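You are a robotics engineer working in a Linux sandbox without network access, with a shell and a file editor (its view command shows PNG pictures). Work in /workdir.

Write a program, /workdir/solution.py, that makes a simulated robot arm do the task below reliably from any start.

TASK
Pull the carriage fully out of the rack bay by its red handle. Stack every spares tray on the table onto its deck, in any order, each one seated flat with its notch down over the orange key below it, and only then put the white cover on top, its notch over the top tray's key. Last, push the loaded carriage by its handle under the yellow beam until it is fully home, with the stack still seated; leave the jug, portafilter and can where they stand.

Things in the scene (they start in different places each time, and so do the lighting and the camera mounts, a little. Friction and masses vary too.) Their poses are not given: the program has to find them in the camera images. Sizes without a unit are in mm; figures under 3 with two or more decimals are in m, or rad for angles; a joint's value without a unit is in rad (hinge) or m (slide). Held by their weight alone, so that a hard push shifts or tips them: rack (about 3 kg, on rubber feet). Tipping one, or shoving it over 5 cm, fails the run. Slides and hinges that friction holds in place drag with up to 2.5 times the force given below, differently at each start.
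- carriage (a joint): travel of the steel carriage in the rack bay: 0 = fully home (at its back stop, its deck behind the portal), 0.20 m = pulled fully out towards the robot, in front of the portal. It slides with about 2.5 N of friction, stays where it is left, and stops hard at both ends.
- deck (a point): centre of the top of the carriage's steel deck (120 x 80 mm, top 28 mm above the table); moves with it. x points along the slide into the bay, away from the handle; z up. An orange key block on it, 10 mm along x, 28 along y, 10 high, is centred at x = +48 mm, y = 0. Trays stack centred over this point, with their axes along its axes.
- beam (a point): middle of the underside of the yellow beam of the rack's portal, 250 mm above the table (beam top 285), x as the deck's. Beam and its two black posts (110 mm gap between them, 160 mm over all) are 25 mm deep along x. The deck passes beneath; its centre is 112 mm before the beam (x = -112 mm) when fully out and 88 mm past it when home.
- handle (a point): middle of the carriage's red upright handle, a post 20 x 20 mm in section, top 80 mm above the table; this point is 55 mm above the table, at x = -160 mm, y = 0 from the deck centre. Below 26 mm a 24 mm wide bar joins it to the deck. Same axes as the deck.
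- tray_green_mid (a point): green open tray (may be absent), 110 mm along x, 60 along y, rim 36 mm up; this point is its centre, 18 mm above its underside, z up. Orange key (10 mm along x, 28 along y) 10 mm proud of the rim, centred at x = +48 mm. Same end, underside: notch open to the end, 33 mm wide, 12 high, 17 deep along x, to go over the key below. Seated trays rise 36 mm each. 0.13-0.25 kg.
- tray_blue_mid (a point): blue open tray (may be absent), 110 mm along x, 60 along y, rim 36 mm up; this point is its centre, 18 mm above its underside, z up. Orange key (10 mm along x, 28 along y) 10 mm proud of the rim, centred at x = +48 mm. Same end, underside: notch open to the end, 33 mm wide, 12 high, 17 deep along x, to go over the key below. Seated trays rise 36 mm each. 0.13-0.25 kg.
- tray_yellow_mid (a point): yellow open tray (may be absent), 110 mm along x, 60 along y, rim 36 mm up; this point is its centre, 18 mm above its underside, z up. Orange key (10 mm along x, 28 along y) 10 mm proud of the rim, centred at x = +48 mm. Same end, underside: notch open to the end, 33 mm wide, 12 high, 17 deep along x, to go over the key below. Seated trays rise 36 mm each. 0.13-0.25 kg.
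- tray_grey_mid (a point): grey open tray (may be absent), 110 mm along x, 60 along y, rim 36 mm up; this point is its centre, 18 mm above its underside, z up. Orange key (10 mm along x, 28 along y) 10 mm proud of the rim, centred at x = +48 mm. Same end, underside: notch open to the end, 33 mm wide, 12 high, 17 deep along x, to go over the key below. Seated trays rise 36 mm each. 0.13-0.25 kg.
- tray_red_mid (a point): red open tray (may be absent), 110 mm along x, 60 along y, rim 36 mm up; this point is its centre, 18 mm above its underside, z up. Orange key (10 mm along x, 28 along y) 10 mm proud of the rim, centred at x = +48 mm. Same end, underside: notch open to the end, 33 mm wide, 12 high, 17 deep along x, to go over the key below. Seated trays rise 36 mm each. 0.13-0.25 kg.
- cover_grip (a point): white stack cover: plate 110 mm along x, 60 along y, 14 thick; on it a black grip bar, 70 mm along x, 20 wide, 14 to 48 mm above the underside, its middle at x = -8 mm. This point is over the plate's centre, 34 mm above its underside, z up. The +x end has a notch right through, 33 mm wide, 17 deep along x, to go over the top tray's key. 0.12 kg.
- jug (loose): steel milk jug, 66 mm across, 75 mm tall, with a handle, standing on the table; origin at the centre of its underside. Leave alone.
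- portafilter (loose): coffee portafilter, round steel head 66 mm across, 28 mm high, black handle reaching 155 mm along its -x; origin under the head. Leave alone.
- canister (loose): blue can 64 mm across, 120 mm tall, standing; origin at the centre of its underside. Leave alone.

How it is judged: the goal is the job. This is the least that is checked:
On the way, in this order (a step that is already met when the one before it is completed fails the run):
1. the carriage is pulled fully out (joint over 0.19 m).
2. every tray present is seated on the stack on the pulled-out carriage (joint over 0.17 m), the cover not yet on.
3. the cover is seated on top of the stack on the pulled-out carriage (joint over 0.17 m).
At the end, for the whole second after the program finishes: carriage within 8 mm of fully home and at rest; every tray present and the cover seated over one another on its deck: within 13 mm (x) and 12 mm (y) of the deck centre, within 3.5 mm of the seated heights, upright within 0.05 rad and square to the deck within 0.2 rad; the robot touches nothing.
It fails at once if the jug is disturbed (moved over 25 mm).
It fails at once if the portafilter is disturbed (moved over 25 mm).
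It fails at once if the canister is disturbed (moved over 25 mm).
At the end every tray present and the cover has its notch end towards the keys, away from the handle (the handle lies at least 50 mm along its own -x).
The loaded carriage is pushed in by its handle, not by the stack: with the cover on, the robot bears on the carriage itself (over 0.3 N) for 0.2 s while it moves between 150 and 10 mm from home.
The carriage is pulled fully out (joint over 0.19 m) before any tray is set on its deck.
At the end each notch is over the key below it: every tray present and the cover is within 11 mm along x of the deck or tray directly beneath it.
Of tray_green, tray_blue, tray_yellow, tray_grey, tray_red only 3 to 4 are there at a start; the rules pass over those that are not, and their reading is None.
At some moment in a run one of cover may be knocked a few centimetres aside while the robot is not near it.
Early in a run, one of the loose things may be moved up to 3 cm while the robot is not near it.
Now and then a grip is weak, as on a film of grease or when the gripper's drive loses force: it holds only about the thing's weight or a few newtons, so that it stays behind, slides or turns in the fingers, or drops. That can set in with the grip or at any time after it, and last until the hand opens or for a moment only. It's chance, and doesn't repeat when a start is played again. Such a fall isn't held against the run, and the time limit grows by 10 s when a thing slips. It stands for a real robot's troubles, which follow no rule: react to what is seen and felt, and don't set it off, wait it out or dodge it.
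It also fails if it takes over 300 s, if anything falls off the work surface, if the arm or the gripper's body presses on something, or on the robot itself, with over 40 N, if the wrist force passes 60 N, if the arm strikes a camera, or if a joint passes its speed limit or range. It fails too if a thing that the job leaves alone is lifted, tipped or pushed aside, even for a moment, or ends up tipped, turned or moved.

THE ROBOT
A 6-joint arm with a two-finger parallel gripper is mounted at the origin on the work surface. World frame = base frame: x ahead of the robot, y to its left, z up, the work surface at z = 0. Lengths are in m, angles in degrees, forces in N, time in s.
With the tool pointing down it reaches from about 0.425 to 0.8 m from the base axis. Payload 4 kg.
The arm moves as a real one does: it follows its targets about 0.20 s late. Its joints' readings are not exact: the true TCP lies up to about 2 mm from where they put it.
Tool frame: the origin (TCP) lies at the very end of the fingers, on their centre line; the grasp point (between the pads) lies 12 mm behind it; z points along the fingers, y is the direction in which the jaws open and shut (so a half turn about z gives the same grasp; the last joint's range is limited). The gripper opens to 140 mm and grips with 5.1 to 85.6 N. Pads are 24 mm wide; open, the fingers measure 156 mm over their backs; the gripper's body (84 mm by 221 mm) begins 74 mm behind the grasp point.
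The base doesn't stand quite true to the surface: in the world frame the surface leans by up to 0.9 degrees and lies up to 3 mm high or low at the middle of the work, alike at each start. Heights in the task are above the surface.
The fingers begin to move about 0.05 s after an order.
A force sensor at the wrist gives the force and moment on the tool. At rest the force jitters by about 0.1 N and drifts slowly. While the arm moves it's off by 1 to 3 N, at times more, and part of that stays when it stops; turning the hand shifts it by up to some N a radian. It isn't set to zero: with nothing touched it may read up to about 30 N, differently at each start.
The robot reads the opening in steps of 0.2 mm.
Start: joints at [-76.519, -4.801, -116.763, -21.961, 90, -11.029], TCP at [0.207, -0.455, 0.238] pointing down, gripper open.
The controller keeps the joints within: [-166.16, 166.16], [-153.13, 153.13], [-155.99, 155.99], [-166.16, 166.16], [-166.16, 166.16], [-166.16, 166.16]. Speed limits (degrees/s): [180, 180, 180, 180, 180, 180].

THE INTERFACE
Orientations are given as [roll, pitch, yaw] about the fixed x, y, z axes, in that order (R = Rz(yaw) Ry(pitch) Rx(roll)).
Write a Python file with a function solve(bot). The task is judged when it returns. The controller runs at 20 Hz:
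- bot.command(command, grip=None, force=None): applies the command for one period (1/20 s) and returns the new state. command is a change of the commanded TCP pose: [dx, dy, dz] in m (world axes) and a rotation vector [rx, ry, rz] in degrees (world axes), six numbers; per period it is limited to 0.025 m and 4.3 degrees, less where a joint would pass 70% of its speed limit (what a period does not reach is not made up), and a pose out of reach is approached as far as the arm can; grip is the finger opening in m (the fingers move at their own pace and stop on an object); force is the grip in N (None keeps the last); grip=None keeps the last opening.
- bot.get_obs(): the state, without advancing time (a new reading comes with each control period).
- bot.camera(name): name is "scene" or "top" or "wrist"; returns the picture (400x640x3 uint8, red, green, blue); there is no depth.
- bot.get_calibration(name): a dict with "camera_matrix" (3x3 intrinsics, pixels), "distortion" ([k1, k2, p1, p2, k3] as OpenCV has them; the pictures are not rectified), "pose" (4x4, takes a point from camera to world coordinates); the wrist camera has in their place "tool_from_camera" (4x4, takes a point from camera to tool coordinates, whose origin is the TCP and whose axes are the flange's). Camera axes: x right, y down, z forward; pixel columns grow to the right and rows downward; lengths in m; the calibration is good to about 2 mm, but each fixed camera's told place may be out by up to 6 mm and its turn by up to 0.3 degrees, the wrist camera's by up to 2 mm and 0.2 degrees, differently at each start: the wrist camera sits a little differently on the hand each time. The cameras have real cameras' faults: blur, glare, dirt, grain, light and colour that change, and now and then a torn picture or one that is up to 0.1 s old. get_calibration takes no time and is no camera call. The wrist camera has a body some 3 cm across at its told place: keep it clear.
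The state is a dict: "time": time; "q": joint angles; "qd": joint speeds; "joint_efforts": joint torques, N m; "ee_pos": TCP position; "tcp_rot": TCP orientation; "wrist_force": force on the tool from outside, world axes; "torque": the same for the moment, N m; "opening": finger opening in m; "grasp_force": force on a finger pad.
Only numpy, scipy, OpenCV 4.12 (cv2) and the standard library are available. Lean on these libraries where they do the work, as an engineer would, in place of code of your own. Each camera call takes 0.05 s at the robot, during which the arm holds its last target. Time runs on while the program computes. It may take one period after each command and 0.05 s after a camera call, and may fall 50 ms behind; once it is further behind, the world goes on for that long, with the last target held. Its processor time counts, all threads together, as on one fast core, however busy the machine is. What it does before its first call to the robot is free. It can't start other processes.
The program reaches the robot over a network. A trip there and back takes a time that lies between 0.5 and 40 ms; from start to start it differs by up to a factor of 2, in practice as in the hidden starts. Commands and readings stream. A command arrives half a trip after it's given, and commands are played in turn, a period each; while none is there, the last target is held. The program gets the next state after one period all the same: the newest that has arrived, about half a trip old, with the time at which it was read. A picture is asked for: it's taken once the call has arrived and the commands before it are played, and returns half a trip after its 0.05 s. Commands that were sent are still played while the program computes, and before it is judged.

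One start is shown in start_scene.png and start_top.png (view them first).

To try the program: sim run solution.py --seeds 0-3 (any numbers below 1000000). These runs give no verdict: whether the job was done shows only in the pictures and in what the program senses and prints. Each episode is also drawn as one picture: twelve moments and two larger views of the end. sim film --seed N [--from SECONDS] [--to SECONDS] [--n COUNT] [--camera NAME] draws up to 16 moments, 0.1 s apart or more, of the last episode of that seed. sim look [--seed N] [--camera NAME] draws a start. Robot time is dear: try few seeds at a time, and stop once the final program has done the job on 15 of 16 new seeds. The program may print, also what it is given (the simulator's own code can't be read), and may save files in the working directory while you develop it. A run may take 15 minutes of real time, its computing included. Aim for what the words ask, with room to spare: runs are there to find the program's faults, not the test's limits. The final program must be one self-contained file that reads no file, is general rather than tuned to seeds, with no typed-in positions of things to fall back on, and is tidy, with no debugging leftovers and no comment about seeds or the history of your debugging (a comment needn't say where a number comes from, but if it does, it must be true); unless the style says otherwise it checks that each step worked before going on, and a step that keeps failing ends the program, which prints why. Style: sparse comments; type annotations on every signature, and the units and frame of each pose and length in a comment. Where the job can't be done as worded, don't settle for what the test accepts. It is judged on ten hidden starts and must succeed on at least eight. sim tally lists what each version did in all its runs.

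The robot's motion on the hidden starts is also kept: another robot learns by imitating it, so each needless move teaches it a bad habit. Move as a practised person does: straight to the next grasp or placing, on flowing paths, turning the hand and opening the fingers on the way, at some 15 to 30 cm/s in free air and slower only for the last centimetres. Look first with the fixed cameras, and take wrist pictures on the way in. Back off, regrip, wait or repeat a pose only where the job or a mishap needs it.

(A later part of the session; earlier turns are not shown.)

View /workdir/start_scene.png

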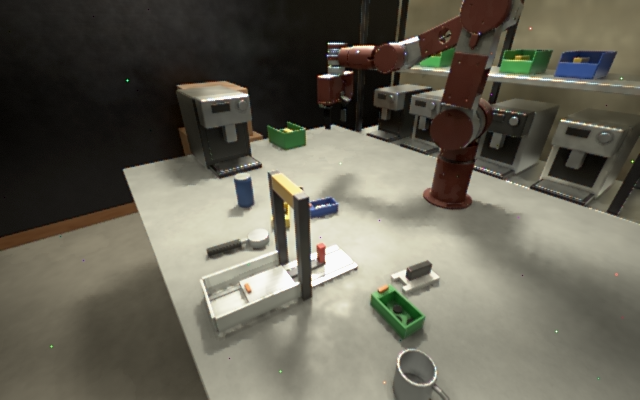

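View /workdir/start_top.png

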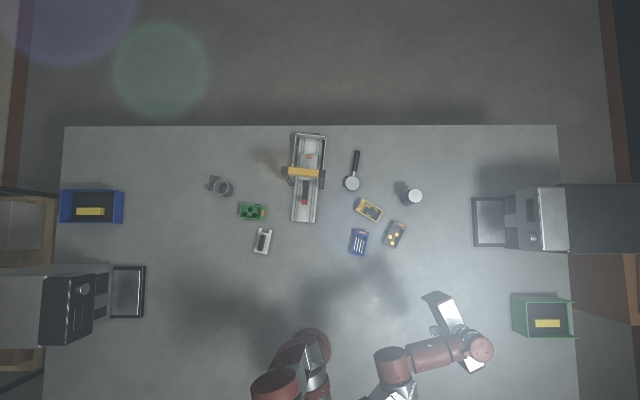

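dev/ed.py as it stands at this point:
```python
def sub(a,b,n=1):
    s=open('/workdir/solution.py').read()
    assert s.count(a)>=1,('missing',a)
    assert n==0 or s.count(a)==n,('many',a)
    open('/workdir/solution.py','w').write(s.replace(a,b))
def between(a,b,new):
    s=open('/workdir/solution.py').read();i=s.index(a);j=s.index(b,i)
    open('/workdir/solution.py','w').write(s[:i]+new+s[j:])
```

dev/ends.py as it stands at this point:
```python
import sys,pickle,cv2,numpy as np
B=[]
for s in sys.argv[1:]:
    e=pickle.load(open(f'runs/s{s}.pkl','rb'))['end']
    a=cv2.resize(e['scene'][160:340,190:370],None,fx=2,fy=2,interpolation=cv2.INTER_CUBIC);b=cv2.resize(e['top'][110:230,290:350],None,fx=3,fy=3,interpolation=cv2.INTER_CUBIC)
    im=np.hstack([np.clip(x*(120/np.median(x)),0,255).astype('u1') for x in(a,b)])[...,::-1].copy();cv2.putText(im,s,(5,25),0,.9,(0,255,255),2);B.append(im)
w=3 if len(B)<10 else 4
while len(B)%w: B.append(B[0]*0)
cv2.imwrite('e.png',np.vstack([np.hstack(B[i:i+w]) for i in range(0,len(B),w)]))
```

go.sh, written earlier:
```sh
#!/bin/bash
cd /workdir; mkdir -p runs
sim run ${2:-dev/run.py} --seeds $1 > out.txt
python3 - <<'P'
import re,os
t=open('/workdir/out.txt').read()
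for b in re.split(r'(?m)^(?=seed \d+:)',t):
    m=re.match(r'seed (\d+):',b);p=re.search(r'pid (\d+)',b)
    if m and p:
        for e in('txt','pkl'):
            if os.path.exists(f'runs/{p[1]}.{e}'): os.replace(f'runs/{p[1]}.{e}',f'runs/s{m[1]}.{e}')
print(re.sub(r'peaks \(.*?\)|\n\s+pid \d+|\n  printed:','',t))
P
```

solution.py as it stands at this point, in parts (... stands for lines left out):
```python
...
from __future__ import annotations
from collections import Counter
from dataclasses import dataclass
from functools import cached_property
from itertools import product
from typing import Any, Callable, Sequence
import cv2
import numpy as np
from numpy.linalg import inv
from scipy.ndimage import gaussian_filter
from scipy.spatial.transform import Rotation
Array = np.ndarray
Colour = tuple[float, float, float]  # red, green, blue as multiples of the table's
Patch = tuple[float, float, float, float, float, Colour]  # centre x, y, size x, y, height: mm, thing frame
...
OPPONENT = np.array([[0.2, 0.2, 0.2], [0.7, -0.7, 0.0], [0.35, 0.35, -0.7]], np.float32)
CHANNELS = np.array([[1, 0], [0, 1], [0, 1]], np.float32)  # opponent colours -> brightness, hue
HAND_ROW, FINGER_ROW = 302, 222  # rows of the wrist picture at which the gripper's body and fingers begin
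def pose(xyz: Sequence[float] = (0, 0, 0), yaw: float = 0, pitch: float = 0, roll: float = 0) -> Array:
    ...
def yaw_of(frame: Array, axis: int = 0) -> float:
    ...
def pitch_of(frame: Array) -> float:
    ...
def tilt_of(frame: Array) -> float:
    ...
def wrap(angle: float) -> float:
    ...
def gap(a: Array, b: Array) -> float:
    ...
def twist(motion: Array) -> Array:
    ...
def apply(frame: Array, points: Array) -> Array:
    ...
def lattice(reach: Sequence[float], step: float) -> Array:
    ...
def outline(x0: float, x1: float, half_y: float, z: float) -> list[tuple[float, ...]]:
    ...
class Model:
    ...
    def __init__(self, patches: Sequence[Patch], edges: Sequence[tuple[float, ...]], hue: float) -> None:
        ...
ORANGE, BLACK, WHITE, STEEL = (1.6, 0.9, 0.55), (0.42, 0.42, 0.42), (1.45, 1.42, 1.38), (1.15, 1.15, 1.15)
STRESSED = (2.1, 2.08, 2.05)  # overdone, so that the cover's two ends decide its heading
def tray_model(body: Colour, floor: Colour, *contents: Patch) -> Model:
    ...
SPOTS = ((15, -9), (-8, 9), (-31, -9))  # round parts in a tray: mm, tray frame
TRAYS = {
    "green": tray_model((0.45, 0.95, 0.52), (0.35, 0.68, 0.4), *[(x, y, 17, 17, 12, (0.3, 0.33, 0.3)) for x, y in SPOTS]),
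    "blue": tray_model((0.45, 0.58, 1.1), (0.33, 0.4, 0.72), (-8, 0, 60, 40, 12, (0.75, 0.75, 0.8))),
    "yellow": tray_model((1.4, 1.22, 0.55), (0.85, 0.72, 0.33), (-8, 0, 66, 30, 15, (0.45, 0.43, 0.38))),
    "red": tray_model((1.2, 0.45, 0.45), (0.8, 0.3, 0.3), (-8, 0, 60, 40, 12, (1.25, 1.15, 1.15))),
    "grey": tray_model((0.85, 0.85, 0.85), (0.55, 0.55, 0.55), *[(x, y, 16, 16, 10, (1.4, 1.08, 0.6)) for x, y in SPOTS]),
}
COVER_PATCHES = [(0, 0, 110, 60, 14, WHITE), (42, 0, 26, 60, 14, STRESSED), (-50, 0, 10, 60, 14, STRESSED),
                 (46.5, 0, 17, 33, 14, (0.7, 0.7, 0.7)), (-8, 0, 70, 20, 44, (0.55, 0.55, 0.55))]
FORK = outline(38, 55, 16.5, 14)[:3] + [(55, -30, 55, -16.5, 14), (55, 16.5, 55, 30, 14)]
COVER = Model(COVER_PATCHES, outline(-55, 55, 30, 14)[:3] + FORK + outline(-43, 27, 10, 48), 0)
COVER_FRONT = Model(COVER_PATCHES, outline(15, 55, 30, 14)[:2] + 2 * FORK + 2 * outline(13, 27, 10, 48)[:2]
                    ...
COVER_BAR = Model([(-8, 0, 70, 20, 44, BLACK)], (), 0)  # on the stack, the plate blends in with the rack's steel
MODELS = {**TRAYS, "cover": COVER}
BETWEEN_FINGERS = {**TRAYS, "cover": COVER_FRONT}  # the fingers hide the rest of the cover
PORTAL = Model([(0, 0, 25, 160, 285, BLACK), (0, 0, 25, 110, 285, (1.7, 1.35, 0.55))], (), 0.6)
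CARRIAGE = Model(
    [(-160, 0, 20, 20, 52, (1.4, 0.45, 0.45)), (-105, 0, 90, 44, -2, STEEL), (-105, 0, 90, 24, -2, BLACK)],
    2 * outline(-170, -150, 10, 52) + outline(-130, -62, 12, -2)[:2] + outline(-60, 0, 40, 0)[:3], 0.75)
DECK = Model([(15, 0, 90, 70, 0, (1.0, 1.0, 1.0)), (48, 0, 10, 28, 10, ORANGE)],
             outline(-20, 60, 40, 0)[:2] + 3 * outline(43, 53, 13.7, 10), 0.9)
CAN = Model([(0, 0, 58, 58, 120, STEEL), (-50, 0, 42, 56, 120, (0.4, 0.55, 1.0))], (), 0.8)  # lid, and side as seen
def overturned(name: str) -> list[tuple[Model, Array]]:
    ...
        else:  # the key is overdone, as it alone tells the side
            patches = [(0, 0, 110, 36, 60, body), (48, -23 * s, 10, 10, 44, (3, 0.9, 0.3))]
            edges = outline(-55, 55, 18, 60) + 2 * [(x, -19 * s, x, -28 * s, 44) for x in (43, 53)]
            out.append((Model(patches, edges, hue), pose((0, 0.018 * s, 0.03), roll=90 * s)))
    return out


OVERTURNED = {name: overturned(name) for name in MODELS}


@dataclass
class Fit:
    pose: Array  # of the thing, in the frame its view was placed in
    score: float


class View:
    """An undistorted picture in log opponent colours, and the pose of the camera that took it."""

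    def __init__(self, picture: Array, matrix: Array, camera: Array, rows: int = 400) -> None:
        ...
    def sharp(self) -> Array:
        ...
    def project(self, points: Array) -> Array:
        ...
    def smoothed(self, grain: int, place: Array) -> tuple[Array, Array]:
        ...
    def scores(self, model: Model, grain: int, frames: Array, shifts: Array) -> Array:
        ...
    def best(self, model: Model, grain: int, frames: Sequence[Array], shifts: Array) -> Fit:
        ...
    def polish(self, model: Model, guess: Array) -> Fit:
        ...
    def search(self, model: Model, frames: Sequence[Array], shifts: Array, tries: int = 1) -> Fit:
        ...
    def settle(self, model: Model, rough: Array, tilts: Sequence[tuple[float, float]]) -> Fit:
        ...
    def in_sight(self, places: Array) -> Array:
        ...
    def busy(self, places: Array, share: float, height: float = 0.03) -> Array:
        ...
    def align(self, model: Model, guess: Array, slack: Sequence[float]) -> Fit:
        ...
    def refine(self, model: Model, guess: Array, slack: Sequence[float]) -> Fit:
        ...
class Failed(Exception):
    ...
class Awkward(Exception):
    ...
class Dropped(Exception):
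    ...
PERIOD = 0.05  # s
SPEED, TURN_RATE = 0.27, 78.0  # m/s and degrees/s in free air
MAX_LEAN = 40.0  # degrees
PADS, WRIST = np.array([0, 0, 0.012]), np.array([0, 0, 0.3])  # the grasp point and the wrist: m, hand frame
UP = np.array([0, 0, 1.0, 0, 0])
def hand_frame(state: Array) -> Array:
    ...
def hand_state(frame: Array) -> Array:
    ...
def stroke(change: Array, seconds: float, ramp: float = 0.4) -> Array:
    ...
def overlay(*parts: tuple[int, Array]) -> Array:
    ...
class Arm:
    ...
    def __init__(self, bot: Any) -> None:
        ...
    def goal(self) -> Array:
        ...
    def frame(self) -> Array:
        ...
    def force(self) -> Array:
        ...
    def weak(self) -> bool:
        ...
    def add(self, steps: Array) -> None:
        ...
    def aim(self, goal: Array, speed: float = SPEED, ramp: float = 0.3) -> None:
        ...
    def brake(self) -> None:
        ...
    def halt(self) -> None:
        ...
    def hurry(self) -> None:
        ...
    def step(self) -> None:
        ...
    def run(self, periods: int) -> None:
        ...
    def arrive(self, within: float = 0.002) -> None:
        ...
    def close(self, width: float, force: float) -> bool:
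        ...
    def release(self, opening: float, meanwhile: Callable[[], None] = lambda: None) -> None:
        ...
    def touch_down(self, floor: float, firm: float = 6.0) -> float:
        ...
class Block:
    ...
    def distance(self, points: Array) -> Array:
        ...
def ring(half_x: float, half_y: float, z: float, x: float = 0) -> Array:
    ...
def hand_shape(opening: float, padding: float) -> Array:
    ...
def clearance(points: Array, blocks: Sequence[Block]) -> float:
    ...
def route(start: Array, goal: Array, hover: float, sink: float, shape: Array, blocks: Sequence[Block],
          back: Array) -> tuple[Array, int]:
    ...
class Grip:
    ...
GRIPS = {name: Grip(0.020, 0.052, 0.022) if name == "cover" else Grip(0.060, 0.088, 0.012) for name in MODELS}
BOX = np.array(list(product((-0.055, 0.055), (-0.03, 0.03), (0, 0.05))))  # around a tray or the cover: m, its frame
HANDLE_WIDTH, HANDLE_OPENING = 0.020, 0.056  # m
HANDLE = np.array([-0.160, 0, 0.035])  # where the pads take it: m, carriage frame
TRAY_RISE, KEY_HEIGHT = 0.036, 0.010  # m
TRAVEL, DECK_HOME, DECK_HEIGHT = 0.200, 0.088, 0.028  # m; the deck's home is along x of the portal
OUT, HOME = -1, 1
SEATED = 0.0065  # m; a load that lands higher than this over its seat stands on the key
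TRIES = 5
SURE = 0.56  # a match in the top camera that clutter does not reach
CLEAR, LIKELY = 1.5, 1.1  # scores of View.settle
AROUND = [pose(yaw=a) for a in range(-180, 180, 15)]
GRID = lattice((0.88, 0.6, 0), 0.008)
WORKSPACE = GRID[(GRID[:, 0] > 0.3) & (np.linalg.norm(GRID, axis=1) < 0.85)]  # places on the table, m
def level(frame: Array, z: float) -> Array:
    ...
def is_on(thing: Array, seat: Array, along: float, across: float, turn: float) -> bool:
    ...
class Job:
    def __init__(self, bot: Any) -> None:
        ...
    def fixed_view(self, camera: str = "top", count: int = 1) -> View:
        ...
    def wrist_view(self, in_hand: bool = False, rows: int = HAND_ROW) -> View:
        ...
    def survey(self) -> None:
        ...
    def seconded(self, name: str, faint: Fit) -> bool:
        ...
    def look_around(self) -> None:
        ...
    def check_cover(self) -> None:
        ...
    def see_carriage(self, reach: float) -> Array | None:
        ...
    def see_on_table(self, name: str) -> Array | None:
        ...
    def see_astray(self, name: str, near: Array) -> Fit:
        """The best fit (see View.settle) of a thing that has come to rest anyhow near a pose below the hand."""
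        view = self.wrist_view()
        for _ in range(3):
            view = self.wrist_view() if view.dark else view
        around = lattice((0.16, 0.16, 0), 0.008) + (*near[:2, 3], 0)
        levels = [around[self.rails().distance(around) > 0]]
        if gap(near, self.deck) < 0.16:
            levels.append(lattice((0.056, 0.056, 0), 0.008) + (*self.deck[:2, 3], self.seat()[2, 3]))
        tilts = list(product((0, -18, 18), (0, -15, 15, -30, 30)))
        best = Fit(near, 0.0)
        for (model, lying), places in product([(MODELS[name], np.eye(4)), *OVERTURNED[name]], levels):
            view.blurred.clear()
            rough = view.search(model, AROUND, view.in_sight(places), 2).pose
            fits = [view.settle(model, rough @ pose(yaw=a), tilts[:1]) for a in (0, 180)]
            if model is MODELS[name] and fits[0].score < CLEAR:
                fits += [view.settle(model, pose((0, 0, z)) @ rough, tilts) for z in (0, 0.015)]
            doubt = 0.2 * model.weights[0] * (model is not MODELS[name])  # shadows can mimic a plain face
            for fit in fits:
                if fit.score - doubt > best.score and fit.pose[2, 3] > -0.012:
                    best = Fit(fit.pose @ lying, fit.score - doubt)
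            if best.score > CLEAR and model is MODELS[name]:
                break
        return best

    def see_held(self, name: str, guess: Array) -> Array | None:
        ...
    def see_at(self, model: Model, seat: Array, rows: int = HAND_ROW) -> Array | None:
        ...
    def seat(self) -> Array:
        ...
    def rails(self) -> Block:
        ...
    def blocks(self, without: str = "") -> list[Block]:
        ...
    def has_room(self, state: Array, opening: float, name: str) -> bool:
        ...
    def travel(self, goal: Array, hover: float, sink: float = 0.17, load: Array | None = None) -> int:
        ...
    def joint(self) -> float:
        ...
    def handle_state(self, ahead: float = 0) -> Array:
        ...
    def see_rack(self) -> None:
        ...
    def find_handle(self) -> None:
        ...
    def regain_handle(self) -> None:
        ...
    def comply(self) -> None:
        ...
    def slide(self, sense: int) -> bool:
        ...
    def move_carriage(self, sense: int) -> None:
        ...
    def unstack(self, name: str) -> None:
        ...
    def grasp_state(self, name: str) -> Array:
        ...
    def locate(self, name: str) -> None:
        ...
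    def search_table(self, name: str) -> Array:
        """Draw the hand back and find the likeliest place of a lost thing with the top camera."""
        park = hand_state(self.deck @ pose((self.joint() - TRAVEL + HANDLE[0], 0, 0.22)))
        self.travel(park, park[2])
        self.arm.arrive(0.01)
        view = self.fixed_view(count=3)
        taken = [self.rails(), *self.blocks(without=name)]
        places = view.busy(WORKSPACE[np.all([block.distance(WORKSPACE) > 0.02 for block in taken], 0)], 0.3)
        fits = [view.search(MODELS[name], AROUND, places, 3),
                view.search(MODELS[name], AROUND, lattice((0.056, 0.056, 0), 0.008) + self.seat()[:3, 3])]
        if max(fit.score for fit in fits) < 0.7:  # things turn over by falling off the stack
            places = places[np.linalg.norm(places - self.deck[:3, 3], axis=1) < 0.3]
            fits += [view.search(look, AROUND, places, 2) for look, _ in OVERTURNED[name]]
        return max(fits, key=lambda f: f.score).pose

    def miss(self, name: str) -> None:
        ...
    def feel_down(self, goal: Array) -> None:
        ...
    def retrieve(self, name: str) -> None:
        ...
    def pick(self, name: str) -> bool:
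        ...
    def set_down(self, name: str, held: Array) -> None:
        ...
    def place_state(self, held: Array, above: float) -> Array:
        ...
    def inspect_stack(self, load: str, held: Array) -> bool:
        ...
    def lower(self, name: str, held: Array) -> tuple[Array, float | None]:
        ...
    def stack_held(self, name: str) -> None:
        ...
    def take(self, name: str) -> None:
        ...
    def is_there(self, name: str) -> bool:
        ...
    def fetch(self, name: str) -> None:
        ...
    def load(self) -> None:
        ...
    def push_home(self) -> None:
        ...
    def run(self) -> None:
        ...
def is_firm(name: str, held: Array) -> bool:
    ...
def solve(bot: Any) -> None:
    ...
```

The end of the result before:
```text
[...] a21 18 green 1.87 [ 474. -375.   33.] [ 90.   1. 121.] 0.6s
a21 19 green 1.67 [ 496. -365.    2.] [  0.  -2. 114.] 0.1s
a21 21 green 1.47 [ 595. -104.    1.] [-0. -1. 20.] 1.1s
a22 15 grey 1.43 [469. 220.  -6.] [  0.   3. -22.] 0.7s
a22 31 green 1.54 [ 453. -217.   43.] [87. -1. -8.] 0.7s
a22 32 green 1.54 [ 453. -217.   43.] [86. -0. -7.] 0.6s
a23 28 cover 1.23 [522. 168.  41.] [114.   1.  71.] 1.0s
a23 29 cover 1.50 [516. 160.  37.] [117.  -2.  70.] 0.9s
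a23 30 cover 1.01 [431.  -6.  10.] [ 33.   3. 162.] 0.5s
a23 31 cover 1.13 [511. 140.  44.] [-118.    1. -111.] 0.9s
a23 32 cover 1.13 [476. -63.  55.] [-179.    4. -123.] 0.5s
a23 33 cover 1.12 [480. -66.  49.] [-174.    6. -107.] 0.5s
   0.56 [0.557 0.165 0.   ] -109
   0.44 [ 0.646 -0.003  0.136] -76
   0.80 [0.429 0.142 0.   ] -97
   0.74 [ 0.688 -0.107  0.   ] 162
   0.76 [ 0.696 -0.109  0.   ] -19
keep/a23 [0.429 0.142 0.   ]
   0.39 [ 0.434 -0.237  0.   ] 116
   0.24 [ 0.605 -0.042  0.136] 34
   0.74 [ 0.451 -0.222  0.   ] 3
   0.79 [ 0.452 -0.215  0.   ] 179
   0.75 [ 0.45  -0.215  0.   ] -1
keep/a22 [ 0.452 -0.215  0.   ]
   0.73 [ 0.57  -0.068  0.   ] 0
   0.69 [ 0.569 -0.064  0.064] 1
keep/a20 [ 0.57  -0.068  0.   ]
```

```bash
cd /workdir && cat > dev/e8.py <<'E'
import sys;sys.path.insert(0,'dev')
from ed import *
sub('''            doubt = 0.2 * model.weights[0] * (model is not MODELS[name])  # shadows can mimic a plain face
''','')
sub('''                if fit.score - doubt > best.score and fit.pose[2, 3] > -0.012:
                    best = Fit(fit.pose @ lying, fit.score - doubt)
''','''                if fit.score - doubt(model) > best.score and fit.pose[2, 3] > -0.012:
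                    best = Fit(fit.pose @ lying, fit.score - doubt(model))
''')
sub('''            fits += [view.search(look, AROUND, places, 2) for look, _ in OVERTURNED[name]]
''','''            for model, _ in OVERTURNED[name]:
                fit = view.search(model, AROUND, places, 2)
                fits.append(Fit(fit.pose, fit.score - doubt(model)))
''')
sub('''OVERTURNED = {name: overturned(name) for name in MODELS}
''','''OVERTURNED = {name: overturned(name) for name in MODELS}


def doubt(model: Model) -> float:
    """What to take off the score of an overturned look, whose plain face shadows can mimic."""
    return 0.0 if model in MODELS.values() else 0.3 * model.weights[0]
''')
E
python3 dev/e8.py && python3 -c "import solution" && dev/go.sh 22-23 dev/inject.py && echo '{"retreat":1}' > dev/cfg.json && dev/go.sh 1,8 dev/inject.py && python3 dev/ends.py 22 23 1 8
```

```text
seed 22: ran (92.07 s, 4.58 s of it while the program computed)
  : {'wrist_N': 31.91, 'joint_speed': 0.48}
    INJECT 1 5.5 {'k': 16, 'len': 12, 'gap': 0.001, 'grease': 1}
    6.4 the grip on the handle failed; taking it again
    INJECT 3 15.2 {'d': 0.2, 'len': 5, 'gap': 0.003}
    15.3 the grip on the red one is not sound
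    15.6 the red one has slipped out of the fingers
    INJECT 5 27.7 {'d': 0.07, 'len': 5, 'gap': 0.003}
    27.9 the grip on the grey one is not sound
    28.3 the grey one has slipped out of the fingers
    INJECT 7 41.4 {'d': 0.004, 'len': 5, 'gap': 0.003}
    INJECT 8 46.6 {'d': 0.12, 'len': 5, 'gap': 0.003}
    47.1 the green one has slipped out of the fingers
    51.0 the green one is overturned or hemmed in; taking it by its ends
    62.0 the green one is overturned or hemmed in; taking it by its ends
    90.3 done: red, grey, blue, green, cover stacked and the carriage home
seed 23: ran (46.18 s, 2.27 s of it while the program computed)
  : {'wrist_N': 12.97, 'joint_speed': 0.45}
    INJECT 1 5.6 {'k': 16, 'len': 12, 'gap': 0.001, 'grease': 1}
    6.5 the grip on the handle failed; taking it again
    INJECT 3 15.1 {'d': 0.2, 'len': 5, 'gap': 0.003}
    15.2 the grip on the green one is not sound
    15.6 the green one has slipped out of the fingers
    INJECT 5 27.8 {'d': 0.07, 'len': 5, 'gap': 0.003}
    28.3 the yellow one has slipped out of the fingers
    41.7 the grip on the red one is not sound
    INJECT 7 41.8 {'d': 0.004, 'len': 5, 'gap': 0.003}
    42.3 the red one has slipped out of the fingers
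    43.5 the red one is overturned or hemmed in; taking it by its ends
    43.5 stopped: there is no room to grip the red one
seed 22 drawn, picture: /workdir/pics/film_43_22.png
seed 23 drawn, picture: /workdir/pics/film_43_23.png
2 run

seed 1: stopped at 63.33 s: the arm or the gripper's body pressed on something with over 40 N (arm upper on table_c0) (63.33 s, 1.48 s of it while the program computed)
  : {'wrist_N': 29.37, 'joint_speed': 0.65}
    45.5 the cover does not look seated any more
    56.8 the cover one landed 18 mm too high
    59.8 the cover one landed 21 mm too high
seed 8: ran (51.02 s, 1.19 s of it while the program computed)
  : {'wrist_N': 27.86, 'joint_speed': 0.55}
    40.0 the cover does not look seated any more
    49.2 the grip on the cover one is not sound
    49.2 stopped: there is no clear way for the hand
seed 1 drawn, picture: /workdir/pics/film_45_1.png
seed 8 drawn, picture: /workdir/pics/film_45_8.png
2 run
```

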